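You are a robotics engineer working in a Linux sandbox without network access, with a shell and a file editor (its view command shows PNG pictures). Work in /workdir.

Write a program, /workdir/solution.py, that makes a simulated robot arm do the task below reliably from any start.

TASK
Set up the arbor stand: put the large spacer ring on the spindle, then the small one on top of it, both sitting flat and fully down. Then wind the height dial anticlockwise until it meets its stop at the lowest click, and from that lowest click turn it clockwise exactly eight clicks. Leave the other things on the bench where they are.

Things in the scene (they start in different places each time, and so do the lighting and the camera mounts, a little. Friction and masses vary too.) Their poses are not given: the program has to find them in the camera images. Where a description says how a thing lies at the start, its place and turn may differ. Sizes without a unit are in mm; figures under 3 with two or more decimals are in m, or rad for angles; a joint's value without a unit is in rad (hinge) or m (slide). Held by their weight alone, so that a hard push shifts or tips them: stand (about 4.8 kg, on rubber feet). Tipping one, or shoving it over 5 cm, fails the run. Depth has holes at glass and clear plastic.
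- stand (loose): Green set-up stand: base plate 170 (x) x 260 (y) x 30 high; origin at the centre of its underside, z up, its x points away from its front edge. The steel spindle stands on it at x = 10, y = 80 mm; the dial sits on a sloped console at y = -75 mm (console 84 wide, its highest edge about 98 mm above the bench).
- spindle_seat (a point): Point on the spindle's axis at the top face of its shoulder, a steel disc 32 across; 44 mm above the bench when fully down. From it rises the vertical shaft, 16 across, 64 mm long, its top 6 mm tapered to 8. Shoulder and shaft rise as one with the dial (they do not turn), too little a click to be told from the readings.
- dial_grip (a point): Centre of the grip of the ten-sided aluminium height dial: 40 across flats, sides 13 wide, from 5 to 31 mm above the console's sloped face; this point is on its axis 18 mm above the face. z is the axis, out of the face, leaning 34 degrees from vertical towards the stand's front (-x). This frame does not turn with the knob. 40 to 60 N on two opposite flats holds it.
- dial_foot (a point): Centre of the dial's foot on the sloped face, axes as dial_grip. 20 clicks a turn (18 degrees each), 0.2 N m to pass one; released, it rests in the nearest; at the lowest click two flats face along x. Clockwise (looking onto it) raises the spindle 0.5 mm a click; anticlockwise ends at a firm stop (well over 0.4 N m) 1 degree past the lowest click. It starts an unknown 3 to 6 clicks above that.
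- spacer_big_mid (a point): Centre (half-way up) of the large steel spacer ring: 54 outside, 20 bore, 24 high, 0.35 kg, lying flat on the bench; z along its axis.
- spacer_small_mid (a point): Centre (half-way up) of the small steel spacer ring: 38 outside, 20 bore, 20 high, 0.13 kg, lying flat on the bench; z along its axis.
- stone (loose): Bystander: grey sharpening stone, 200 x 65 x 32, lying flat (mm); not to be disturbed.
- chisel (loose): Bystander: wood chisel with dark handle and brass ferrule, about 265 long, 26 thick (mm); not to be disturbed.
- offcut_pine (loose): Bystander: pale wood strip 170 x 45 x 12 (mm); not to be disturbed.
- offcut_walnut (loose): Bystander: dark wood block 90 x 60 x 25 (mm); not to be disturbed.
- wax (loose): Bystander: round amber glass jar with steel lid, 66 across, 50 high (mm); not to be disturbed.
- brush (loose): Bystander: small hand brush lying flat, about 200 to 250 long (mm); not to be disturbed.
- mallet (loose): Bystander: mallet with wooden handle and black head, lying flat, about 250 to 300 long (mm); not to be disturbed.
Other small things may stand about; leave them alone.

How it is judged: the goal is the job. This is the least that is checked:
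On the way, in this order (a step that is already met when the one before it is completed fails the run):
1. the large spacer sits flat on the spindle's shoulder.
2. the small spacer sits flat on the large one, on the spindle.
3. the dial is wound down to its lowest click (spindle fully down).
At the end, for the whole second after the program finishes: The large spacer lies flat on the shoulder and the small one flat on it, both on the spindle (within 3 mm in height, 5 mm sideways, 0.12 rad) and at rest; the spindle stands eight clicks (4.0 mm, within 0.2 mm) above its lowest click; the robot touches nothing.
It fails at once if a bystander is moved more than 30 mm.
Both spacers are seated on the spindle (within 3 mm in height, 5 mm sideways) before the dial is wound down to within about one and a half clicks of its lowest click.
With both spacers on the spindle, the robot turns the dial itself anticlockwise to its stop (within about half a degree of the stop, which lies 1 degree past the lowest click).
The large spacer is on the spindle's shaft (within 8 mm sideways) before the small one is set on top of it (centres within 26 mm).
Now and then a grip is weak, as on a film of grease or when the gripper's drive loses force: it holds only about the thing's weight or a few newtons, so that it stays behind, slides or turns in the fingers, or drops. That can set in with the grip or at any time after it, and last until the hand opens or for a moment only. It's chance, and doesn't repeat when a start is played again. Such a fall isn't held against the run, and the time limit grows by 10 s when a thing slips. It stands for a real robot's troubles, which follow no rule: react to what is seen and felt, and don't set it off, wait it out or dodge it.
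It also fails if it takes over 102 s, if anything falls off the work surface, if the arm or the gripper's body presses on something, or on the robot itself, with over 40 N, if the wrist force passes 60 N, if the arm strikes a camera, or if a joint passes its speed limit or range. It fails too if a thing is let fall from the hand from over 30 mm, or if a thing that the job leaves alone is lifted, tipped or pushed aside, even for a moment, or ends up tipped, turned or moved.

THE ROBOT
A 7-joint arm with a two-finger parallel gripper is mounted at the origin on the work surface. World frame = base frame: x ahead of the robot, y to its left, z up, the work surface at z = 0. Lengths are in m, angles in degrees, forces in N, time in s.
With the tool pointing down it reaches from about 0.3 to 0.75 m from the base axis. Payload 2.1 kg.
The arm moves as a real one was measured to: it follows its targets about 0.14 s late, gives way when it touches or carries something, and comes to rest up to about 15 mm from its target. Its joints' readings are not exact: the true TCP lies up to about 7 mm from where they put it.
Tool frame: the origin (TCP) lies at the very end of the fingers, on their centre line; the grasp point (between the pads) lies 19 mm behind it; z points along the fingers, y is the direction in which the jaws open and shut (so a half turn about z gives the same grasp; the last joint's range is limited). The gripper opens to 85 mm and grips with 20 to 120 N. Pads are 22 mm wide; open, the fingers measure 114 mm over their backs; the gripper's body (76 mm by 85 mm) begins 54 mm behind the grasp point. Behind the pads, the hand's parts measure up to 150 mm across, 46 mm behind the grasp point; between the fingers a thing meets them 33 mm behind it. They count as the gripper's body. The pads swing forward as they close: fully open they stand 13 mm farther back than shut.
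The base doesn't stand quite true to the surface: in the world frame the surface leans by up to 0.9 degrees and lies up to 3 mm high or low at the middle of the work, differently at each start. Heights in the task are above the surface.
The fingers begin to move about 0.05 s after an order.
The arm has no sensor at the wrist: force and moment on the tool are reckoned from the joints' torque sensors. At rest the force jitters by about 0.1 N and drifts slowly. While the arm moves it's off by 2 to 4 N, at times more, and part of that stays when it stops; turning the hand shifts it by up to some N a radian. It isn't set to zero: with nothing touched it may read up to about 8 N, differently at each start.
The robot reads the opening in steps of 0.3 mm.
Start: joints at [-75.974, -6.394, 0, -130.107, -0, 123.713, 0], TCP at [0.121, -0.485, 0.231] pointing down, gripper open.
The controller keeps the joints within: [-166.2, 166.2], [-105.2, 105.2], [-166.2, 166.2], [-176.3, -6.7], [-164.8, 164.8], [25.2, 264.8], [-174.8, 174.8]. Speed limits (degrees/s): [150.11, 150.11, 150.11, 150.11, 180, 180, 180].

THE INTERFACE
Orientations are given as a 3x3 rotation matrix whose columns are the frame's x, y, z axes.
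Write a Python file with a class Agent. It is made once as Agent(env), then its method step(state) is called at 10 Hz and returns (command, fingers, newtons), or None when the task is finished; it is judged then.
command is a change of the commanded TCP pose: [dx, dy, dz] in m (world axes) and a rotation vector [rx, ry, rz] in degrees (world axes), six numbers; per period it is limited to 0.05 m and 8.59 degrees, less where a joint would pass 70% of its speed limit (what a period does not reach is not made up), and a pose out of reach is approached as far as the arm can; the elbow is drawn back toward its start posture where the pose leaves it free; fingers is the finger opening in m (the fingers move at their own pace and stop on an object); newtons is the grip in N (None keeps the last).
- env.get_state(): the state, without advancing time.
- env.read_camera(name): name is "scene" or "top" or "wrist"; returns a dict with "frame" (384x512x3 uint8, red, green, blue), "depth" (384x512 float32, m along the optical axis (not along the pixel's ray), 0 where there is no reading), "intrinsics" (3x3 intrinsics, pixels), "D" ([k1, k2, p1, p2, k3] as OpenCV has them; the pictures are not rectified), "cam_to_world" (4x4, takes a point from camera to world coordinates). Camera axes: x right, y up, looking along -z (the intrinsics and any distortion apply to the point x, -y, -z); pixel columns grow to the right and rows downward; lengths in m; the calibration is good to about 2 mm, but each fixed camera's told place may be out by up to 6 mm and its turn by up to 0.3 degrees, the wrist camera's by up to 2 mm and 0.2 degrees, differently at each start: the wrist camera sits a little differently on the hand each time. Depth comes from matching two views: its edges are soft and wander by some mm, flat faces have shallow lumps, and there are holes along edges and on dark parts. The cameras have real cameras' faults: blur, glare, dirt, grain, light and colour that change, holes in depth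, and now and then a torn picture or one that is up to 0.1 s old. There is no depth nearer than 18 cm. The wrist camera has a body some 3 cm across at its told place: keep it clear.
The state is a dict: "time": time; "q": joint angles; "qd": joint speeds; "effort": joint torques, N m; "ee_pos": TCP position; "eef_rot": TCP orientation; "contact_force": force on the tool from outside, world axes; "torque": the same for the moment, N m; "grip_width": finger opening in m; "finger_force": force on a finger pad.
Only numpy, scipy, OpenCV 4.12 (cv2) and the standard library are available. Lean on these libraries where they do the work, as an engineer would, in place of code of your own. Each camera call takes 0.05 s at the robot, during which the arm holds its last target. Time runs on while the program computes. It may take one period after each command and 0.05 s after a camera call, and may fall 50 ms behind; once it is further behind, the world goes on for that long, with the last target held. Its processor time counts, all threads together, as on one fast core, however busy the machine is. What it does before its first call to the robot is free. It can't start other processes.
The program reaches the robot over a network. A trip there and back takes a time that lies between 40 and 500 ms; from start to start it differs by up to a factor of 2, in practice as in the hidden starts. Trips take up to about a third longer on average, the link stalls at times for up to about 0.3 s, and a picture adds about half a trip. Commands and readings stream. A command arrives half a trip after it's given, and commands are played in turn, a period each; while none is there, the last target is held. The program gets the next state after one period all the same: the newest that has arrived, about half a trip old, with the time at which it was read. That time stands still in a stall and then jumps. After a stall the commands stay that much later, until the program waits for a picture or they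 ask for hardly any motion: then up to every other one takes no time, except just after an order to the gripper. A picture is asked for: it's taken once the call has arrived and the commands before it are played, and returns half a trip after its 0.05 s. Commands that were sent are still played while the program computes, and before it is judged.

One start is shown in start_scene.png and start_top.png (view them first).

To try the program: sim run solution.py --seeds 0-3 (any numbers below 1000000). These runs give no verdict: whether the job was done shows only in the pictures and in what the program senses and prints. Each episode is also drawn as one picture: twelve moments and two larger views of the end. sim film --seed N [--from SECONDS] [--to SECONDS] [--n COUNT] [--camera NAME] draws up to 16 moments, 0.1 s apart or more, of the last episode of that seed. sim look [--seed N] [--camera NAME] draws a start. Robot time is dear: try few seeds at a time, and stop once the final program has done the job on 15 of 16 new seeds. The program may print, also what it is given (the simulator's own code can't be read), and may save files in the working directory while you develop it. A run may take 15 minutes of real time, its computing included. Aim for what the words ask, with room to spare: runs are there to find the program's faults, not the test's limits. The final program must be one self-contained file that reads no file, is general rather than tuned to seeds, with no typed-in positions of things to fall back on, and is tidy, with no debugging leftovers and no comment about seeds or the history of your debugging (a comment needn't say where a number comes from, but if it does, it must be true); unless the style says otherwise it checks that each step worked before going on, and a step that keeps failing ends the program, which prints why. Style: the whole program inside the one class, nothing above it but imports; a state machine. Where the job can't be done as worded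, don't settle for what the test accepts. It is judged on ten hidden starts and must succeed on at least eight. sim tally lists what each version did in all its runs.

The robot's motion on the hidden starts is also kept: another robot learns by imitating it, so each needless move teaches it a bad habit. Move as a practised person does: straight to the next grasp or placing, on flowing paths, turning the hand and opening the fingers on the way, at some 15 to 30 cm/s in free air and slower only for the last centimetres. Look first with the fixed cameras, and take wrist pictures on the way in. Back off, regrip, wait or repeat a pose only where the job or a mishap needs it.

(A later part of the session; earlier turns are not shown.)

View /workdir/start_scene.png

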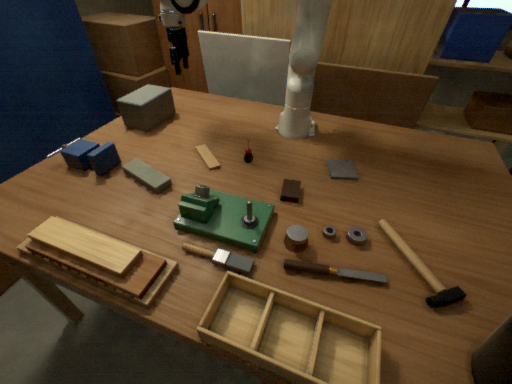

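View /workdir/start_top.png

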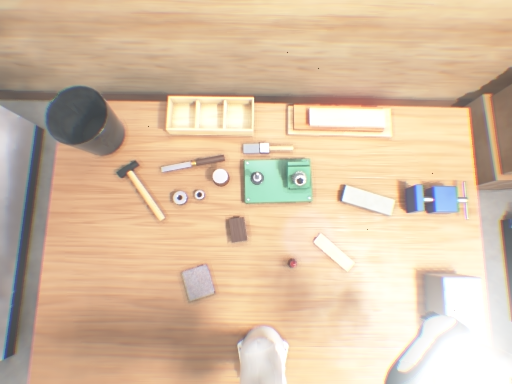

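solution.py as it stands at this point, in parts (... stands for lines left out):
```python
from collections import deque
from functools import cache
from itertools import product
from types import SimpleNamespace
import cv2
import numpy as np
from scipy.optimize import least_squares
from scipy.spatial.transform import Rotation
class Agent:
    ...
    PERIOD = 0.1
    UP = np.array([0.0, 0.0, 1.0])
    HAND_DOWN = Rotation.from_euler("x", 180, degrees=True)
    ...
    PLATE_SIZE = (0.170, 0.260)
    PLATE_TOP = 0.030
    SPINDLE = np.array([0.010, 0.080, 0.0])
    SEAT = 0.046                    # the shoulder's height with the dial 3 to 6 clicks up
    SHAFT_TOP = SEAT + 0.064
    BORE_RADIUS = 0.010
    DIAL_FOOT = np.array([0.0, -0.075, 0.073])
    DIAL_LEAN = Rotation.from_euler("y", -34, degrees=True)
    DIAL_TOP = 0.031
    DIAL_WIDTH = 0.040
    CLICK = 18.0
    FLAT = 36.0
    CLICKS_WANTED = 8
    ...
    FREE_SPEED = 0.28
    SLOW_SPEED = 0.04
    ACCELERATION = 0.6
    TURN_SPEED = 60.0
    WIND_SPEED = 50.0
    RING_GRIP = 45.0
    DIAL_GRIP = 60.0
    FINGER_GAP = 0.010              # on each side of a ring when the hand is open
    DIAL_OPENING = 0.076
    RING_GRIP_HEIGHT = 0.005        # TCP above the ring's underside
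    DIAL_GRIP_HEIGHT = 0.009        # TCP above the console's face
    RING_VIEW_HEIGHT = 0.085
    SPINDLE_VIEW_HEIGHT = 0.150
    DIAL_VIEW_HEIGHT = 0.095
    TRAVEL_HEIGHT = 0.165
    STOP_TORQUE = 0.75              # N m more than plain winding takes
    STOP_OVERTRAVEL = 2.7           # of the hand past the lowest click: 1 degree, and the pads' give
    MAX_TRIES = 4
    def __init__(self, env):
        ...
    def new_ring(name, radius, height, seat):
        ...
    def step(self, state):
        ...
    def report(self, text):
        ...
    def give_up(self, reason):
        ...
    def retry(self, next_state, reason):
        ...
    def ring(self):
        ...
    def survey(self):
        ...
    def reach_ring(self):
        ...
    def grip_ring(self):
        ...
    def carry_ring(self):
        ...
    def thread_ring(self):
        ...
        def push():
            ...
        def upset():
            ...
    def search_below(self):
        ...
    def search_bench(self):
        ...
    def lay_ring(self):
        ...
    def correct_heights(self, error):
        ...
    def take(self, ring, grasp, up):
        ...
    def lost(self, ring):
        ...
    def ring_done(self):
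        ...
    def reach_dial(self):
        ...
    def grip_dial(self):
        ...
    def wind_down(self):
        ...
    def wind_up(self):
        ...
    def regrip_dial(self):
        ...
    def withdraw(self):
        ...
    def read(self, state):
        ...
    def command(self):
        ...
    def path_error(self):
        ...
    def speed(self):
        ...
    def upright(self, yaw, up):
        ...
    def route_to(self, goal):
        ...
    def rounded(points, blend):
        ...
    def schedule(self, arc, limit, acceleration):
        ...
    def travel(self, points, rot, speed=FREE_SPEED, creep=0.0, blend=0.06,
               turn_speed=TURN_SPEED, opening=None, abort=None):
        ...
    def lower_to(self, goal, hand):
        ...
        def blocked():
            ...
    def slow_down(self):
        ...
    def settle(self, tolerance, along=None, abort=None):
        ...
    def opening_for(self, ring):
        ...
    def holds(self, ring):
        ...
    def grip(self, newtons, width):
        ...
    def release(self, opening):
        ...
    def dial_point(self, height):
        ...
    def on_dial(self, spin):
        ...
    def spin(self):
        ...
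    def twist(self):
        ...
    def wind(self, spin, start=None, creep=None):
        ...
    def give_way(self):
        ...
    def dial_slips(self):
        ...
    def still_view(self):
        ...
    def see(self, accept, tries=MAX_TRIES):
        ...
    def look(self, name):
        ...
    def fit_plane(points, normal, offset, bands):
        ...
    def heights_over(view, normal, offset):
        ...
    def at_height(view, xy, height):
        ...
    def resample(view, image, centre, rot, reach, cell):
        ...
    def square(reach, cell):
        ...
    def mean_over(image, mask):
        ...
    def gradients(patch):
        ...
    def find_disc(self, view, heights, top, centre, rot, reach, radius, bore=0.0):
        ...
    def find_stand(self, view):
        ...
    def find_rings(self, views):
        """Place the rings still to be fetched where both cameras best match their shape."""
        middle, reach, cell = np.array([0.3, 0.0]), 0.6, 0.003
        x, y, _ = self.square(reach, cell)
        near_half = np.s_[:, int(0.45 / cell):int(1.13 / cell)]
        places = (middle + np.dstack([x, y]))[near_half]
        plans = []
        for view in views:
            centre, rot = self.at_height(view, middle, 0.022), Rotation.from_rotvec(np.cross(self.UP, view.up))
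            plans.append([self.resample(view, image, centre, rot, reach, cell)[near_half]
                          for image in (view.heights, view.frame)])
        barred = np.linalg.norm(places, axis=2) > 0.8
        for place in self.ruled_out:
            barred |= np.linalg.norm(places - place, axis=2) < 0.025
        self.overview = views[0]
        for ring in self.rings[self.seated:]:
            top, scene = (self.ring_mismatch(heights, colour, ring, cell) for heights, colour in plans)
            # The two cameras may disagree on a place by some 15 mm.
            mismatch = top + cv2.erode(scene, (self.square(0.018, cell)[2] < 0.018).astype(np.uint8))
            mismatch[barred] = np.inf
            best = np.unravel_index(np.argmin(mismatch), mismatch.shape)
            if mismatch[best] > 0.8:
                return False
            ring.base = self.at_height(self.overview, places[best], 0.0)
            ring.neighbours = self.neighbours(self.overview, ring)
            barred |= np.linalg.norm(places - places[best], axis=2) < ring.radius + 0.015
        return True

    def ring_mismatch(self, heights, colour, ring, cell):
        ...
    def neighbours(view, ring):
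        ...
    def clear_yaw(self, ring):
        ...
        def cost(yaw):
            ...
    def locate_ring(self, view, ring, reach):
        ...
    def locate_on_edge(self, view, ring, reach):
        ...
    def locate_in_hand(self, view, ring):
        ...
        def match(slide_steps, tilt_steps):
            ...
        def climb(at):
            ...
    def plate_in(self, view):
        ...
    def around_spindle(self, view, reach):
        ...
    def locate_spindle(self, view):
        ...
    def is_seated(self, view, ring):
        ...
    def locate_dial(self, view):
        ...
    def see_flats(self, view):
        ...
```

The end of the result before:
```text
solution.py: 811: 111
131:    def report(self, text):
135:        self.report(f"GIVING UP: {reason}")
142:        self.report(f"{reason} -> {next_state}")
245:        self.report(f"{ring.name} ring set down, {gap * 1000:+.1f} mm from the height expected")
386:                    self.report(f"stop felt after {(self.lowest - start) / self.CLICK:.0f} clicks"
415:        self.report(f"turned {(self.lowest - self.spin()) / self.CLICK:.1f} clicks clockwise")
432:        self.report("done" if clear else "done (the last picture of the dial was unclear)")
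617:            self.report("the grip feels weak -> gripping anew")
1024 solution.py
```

```bash
cd /workdir && sed -n 809,812p solution.py && python3 - <<'EOF'
s=open('solution.py').read()
a='''            centre, rot = self.at_height(view, middle, 0.022), Rotation.from_rotvec(np.cross(self.UP, view.up))
'''
assert a in s
s=s.replace(a,'''            centre = self.at_height(view, middle, 0.022)
            rot = Rotation.from_rotvec(np.cross(self.UP, view.up))
''')
open('solution.py','w').write(s)
EOF
sim run solution.py --seeds 100-103 | tee -a final.txt
```

```text
        plans = []
        for view in views:
            centre, rot = self.at_height(view, middle, 0.022), Rotation.from_rotvec(np.cross(self.UP, view.up))
            plans.append([self.resample(view, image, centre, rot, reach, cell)[near_half]
seed 100: ran (38.77 s, 0.21 s of it while the program computed)
  peaks (forces smoothed over 0.04 s; joint_speed as a share of its limit): {'wrist_N': 13.17, 'joint_speed': 0.69}
  printed:
     12.3 s  large ring set down, +0.5 mm from the height expected
     22.8 s  small ring set down, +0.6 mm from the height expected
     32.1 s  stop felt after 5 clicks (1.14 N m)
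     35.7 s  turned 7.9 clicks clockwise
     37.1 s  done
seed 101: ran (37.81 s, 0.17 s of it while the program computed)
  peaks (forces smoothed over 0.04 s; joint_speed as a share of its limit): {'wrist_N': 11.82, 'joint_speed': 0.48}
  printed:
     13.4 s  large ring set down, -0.3 mm from the height expected
     23.5 s  small ring set down, -0.4 mm from the height expected
     30.8 s  stop felt after 3 clicks (1.39 N m)
     34.5 s  turned 7.9 clicks clockwise
     36.1 s  done
seed 102: ran (35.78 s, 0.46 s of it while the program computed)
  peaks (forces smoothed over 0.04 s; joint_speed as a share of its limit): {'wrist_N': 12.36, 'joint_speed': 0.7}
  printed:
     11.9 s  large ring set down, +1.6 mm from the height expected
     20.0 s  small ring set down, +0.9 mm from the height expected
     29.2 s  stop felt after 5 clicks (1.04 N m)
     32.9 s  turned 7.9 clicks clockwise
     34.2 s  done
seed 103: ran (38.97 s, 0.19 s of it while the program computed)
  peaks (forces smoothed over 0.04 s; joint_speed as a share of its limit): {'wrist_N': 11.32, 'joint_speed': 0.51}
  printed:
     12.6 s  large ring set down, +1.9 mm from the height expected
     23.9 s  small ring set down, +1.3 mm from the height expected
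     32.4 s  stop felt after 6 clicks (1.05 N m)
     35.9 s  turned 7.9 clicks clockwise
     37.3 s  done
seed 100 drawn, picture: /workdir/pics/film_60_100.png
seed 101 drawn, picture: /workdir/pics/film_60_101.png
seed 102 drawn, picture: /workdir/pics/film_60_102.png
seed 103 drawn, picture: /workdir/pics/film_60_103.png
4 run
```

View /workdir/pics/film_60_100.png

View /workdir/pics/film_60_103.png

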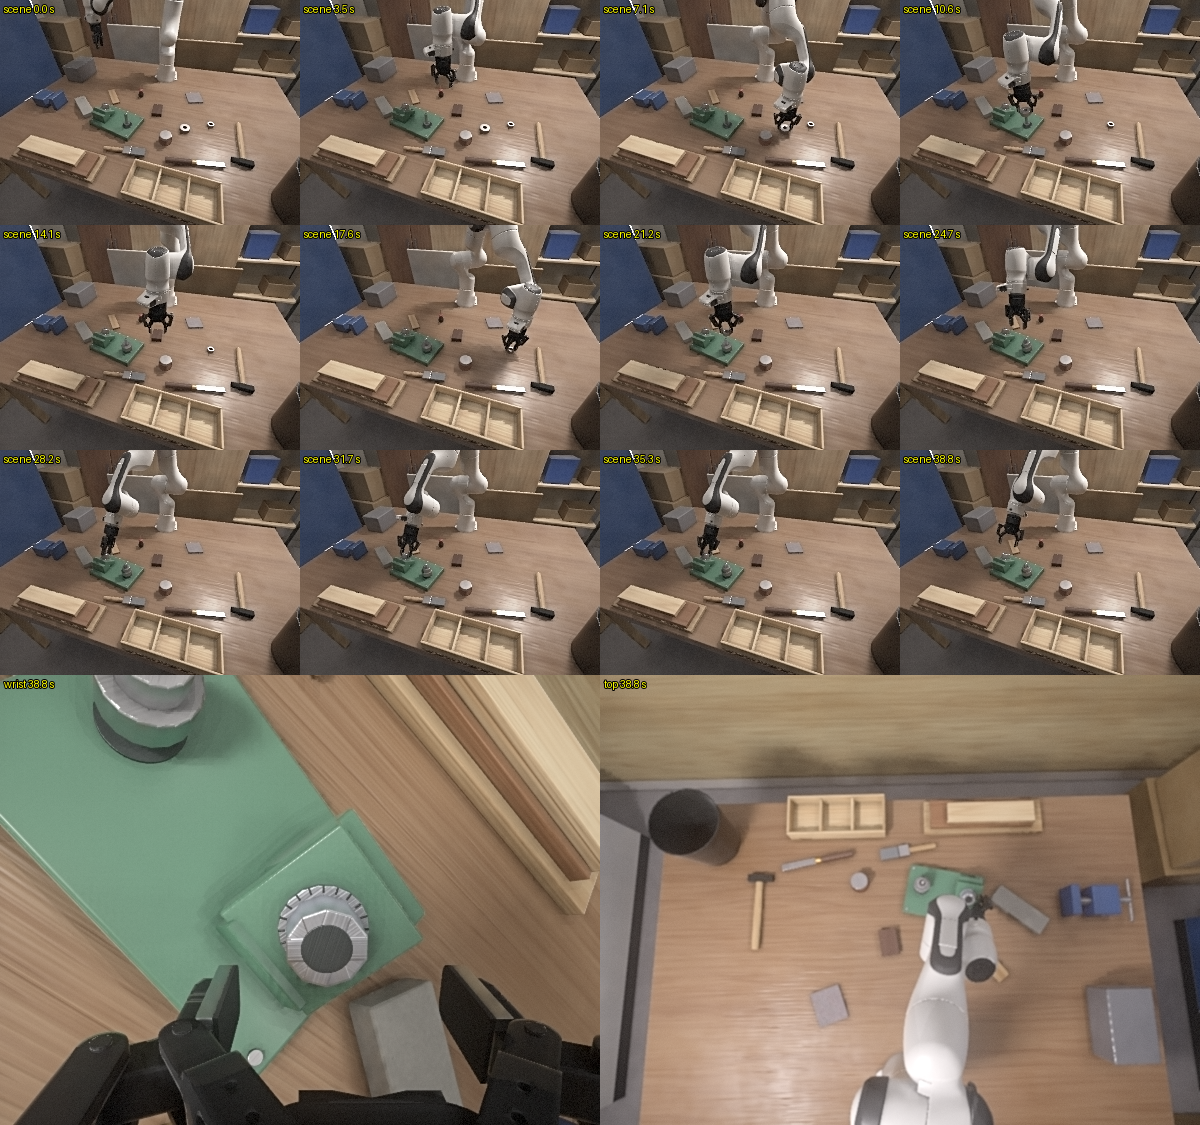

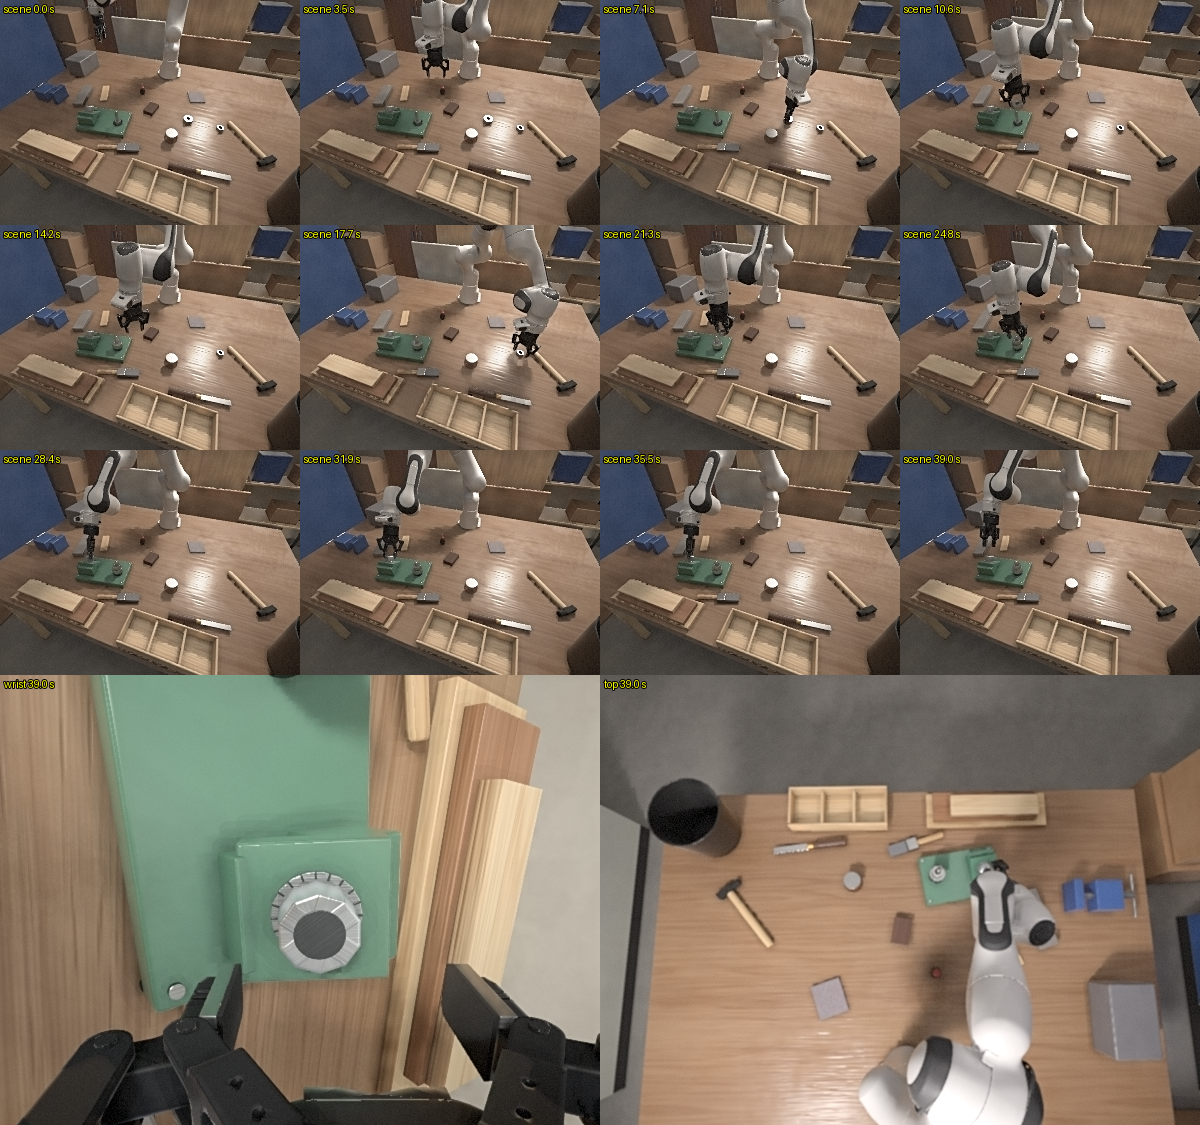

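```bash
cd /workdir && sim run solution.py --seeds 104-109 | tee -a final.txt
```

```text
seed 104: ran (43.94 s, 0.18 s of it while the program computed)
  peaks (forces smoothed over 0.04 s; joint_speed as a share of its limit): {'wrist_N': 15.81, 'joint_speed': 0.59}
  printed:
     11.6 s  large ring set down, -0.6 mm from the height expected
     17.2 s  the small ring slipped from the fingers -> reach_ring
     20.2 s  the small ring slipped from the fingers -> reach_ring
     27.9 s  small ring set down, +0.8 mm from the height expected
     37.2 s  stop felt after 5 clicks (1.17 N m)
     40.8 s  turned 7.9 clicks clockwise
     42.3 s  done
seed 105: ran (36.63 s, 0.21 s of it while the program computed)
  peaks (forces smoothed over 0.04 s; joint_speed as a share of its limit): {'wrist_N': 16.03, 'joint_speed': 0.65}
  printed:
     13.0 s  large ring set down, -0.2 mm from the height expected
     22.2 s  small ring set down, -0.1 mm from the height expected
     30.1 s  stop felt after 4 clicks (1.10 N m)
     33.6 s  turned 7.9 clicks clockwise
     35.0 s  done
seed 106: ran (38.03 s, 0.17 s of it while the program computed)
  peaks (forces smoothed over 0.04 s; joint_speed as a share of its limit): {'wrist_N': 10.48, 'joint_speed': 0.7}
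  printed:
     12.5 s  large ring set down, +0.6 mm from the height expected
     21.9 s  small ring set down, +1.5 mm from the height expected
     30.9 s  stop felt after 4 clicks (1.00 N m)
     34.6 s  turned 7.9 clicks clockwise
     36.3 s  done
seed 107: ran (35.89 s, 0.65 s of it while the program computed)
  peaks (forces smoothed over 0.04 s; joint_speed as a share of its limit): {'wrist_N': 9.44, 'joint_speed': 0.5}
  printed:
     12.9 s  large ring set down, -0.1 mm from the height expected
     22.3 s  small ring set down, -0.1 mm from the height expected
     29.4 s  stop felt after 3 clicks (0.76 N m)
     32.9 s  turned 7.9 clicks clockwise
     34.3 s  done (the last picture of the dial was unclear)
seed 108: ran (34.18 s, 0.15 s of it while the program computed)
  peaks (forces smoothed over 0.04 s; joint_speed as a share of its limit): {'wrist_N': 12.03, 'joint_speed': 0.68}
  printed:
     11.9 s  large ring set down, -0.5 mm from the height expected
     20.3 s  small ring set down, -0.5 mm from the height expected
     27.7 s  stop felt after 3 clicks (1.08 N m)
     31.2 s  turned 7.9 clicks clockwise
     32.6 s  done
seed 109: ran (40.63 s, 0.14 s of it while the program computed)
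  peaks (forces smoothed over 0.04 s; joint_speed as a share of its limit): {'wrist_N': 13.91, 'joint_speed': 0.68}
  printed:
      7.6 s  the large ring slipped from the fingers -> reach_ring
     15.7 s  large ring set down, +0.1 mm from the height expected
     25.7 s  small ring set down, +0.2 mm from the height expected
     33.7 s  stop felt after 4 clicks (0.90 N m)
     37.3 s  turned 7.9 clicks clockwise
     38.9 s  done
seed 104 drawn, picture: /workdir/pics/film_66_104.png
seed 105 drawn, picture: /workdir/pics/film_66_105.png
seed 106 drawn, picture: /workdir/pics/film_66_106.png
seed 107 drawn, picture: /workdir/pics/film_66_107.png
seed 108 drawn, picture: /workdir/pics/film_66_108.png
seed 109 drawn, picture: /workdir/pics/film_66_109.png
6 run
```

```bash
cd /workdir && sim film --seed 104 --from 15.4 --to 23 --n 16 --camera wrist; sim film --seed 109 --from 6 --to 10.5 --n 16 --camera wrist
```

View /workdir/pics/film_66_107.png

```text
picture: /workdir/pics/part_1_104.png
picture: /workdir/pics/part_2_109.png
```

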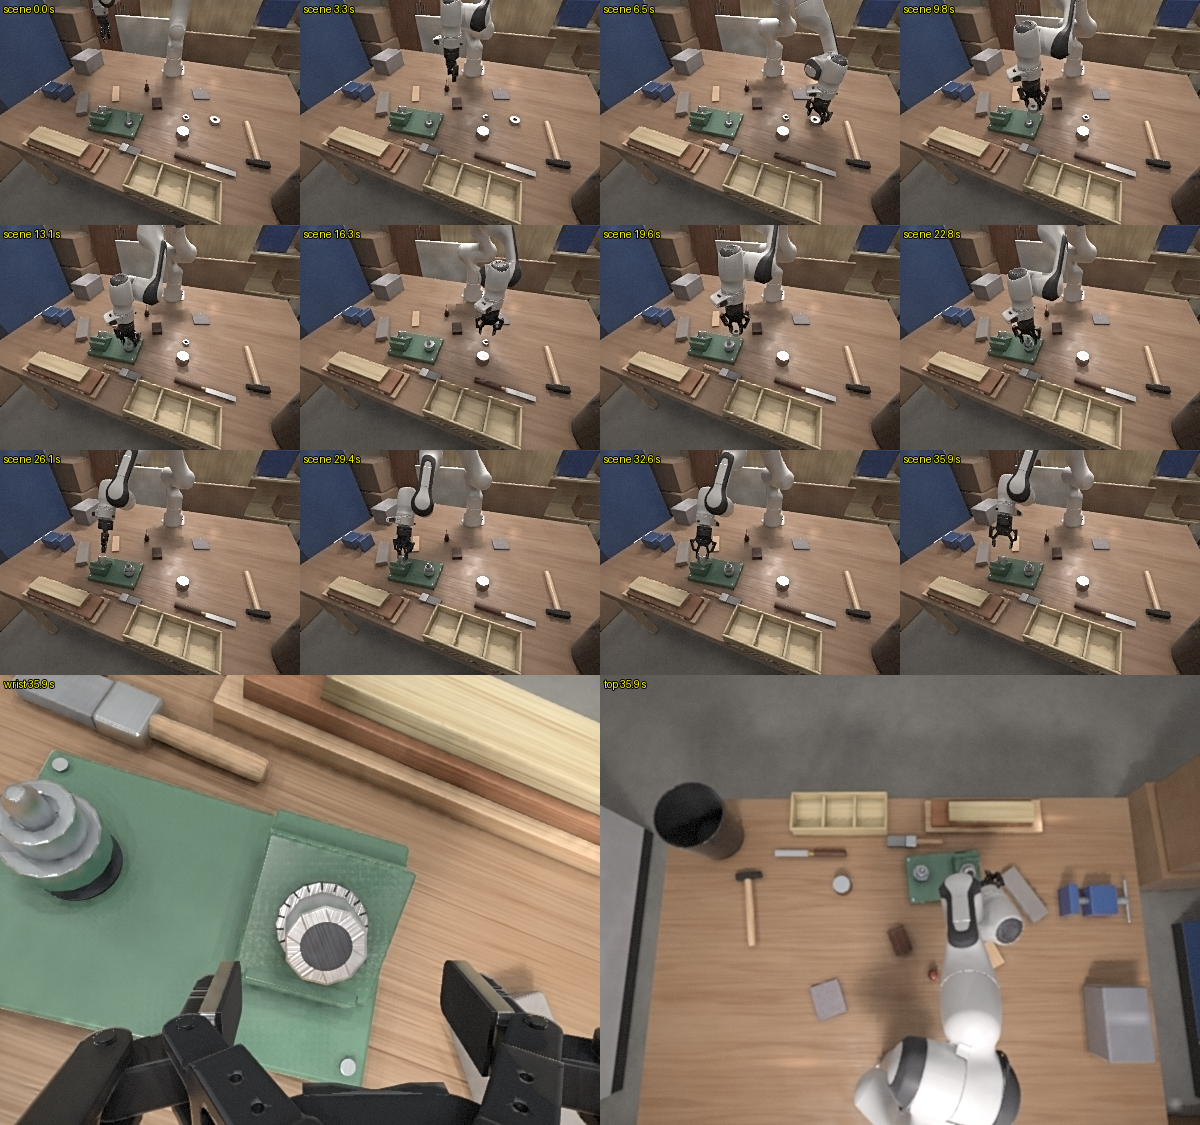

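View /workdir/pics/part_1_104.png

View /workdir/pics/part_2_109.png

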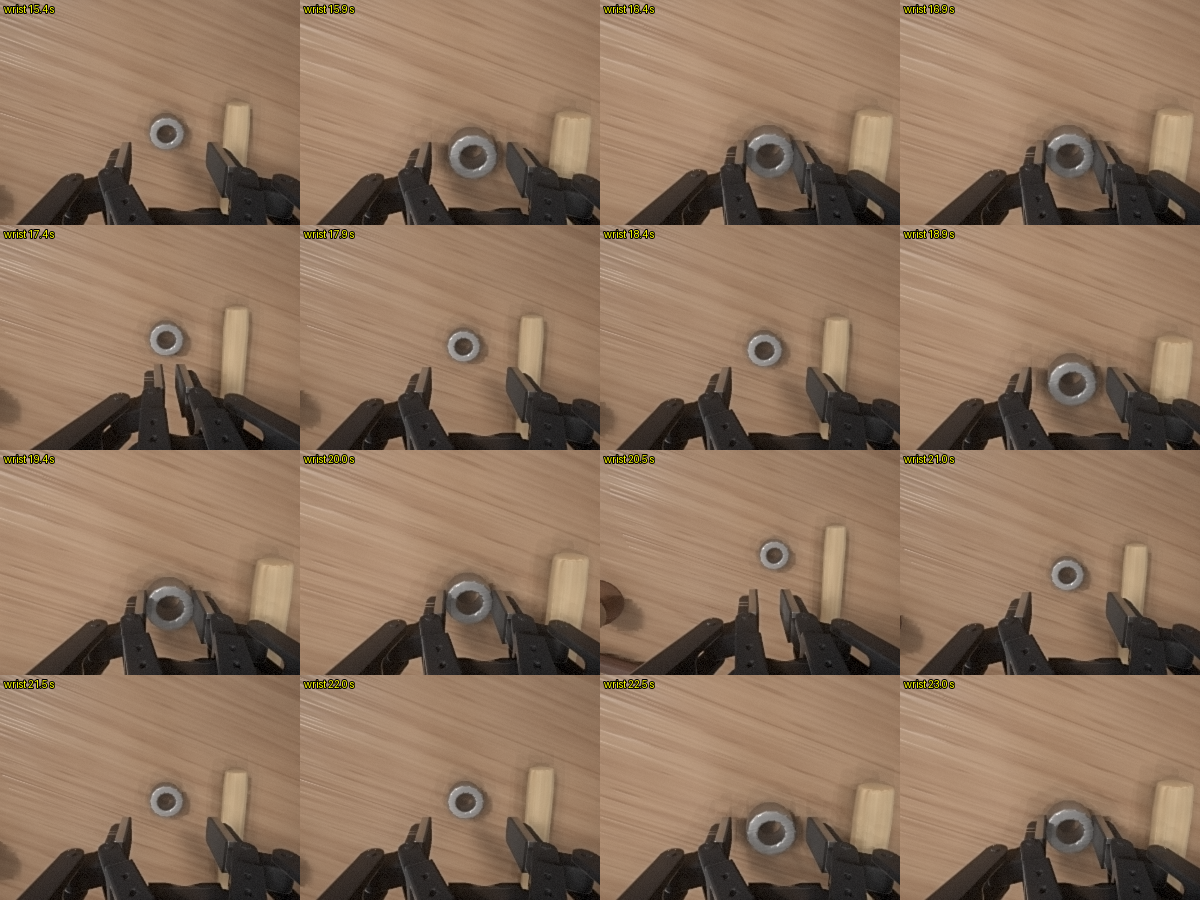

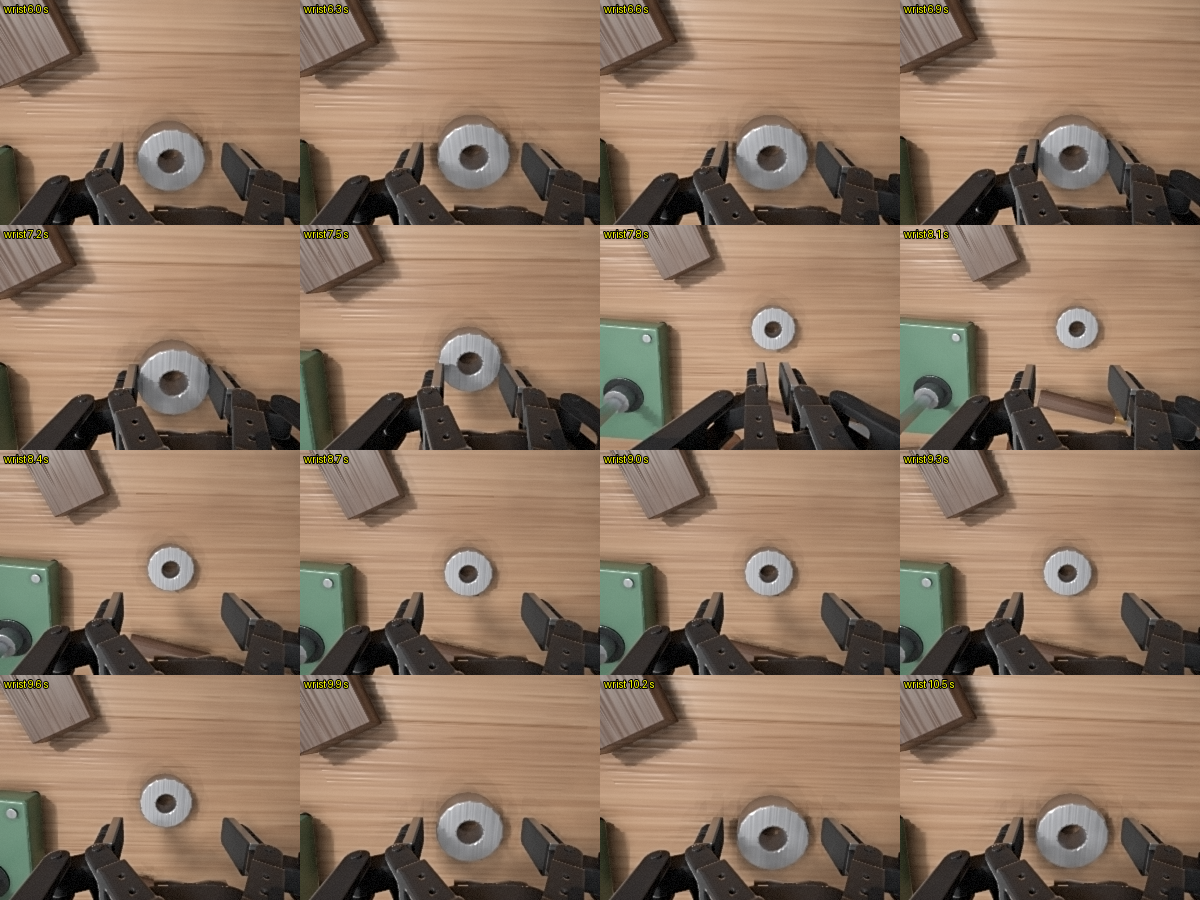

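```bash
cd /workdir && sim run solution.py --seeds 110-115 | tee -a final.txt; sim run solution.py --seeds 104 | tee -a replay.txt
```

```text
seed 110: ran (37.53 s, 0.19 s of it while the program computed)
  peaks (forces smoothed over 0.04 s; joint_speed as a share of its limit): {'wrist_N': 12.42, 'joint_speed': 0.44}
  printed:
     11.3 s  large ring set down, +0.2 mm from the height expected
     21.5 s  small ring set down, +0.6 mm from the height expected
     30.9 s  stop felt after 5 clicks (1.19 N m)
     34.5 s  turned 7.9 clicks clockwise
     36.0 s  done
seed 111: ran (40.52 s, 0.23 s of it while the program computed)
  peaks (forces smoothed over 0.04 s; joint_speed as a share of its limit): {'wrist_N': 14.98, 'joint_speed': 0.46}
  printed:
      7.4 s  the large ring slipped from the fingers -> reach_ring
     15.7 s  large ring set down, -0.0 mm from the height expected
     26.4 s  small ring set down, +0.0 mm from the height expected
     34.0 s  stop felt after 4 clicks (0.84 N m)
     37.5 s  turned 7.9 clicks clockwise
     38.9 s  done
seed 112: ran (34.83 s, 0.24 s of it while the program computed)
  peaks (forces smoothed over 0.04 s; joint_speed as a share of its limit): {'wrist_N': 16.5, 'joint_speed': 0.61}
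  printed:
     10.4 s  large ring set down, +0.5 mm from the height expected
     19.9 s  small ring set down, +0.3 mm from the height expected
     28.4 s  stop felt after 5 clicks (1.37 N m)
     32.0 s  turned 7.9 clicks clockwise
     33.3 s  done
seed 113: ran (38.11 s, 0.64 s of it while the program computed)
  peaks (forces smoothed over 0.04 s; joint_speed as a share of its limit): {'wrist_N': 17.81, 'joint_speed': 0.66}
  printed:
     13.5 s  large ring set down, +0.6 mm from the height expected
     22.5 s  small ring set down, +0.8 mm from the height expected
     30.8 s  stop felt after 3 clicks (0.83 N m)
     34.5 s  turned 7.9 clicks clockwise
     36.3 s  done (the last picture of the dial was unclear)
seed 114: ran (35.13 s, 0.14 s of it while the program computed)
  peaks (forces smoothed over 0.04 s; joint_speed as a share of its limit): {'wrist_N': 13.48, 'joint_speed': 0.61}
  printed:
     11.5 s  large ring set down, +0.0 mm from the height expected
     21.4 s  small ring set down, +0.1 mm from the height expected
     28.5 s  stop felt after 4 clicks (1.24 N m)
     32.1 s  turned 7.9 clicks clockwise
     33.5 s  done
seed 115: ran (34.53 s, 0.13 s of it while the program computed)
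  peaks (forces smoothed over 0.04 s; joint_speed as a share of its limit): {'wrist_N': 13.35, 'joint_speed': 0.53}
  printed:
     12.6 s  large ring set down, -0.7 mm from the height expected
     21.5 s  small ring set down, -0.4 mm from the height expected
     28.3 s  stop felt after 3 clicks (0.80 N m)
     31.8 s  turned 7.9 clicks clockwise
     33.0 s  done
seed 110 drawn, picture: /workdir/pics/film_72_110.png
seed 111 drawn, picture: /workdir/pics/film_72_111.png
seed 112 drawn, picture: /workdir/pics/film_72_112.png
seed 113 drawn, picture: /workdir/pics/film_72_113.png
seed 114 drawn, picture: /workdir/pics/film_72_114.png
seed 115 drawn, picture: /workdir/pics/film_72_115.png
6 run
seed 104: ran (36.53 s, 0.16 s of it while the program computed)
  peaks (forces smoothed over 0.04 s; joint_speed as a share of its limit): {'wrist_N': 14.86, 'joint_speed': 0.56}
  printed:
     11.3 s  large ring set down, +0.4 mm from the height expected
     21.1 s  small ring set down, +0.7 mm from the height expected
     29.9 s  stop felt after 5 clicks (1.20 N m)
     33.5 s  turned 7.9 clicks clockwise
     34.9 s  done
seed 104 drawn, picture: /workdir/pics/film_73_104.png
1 run
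```

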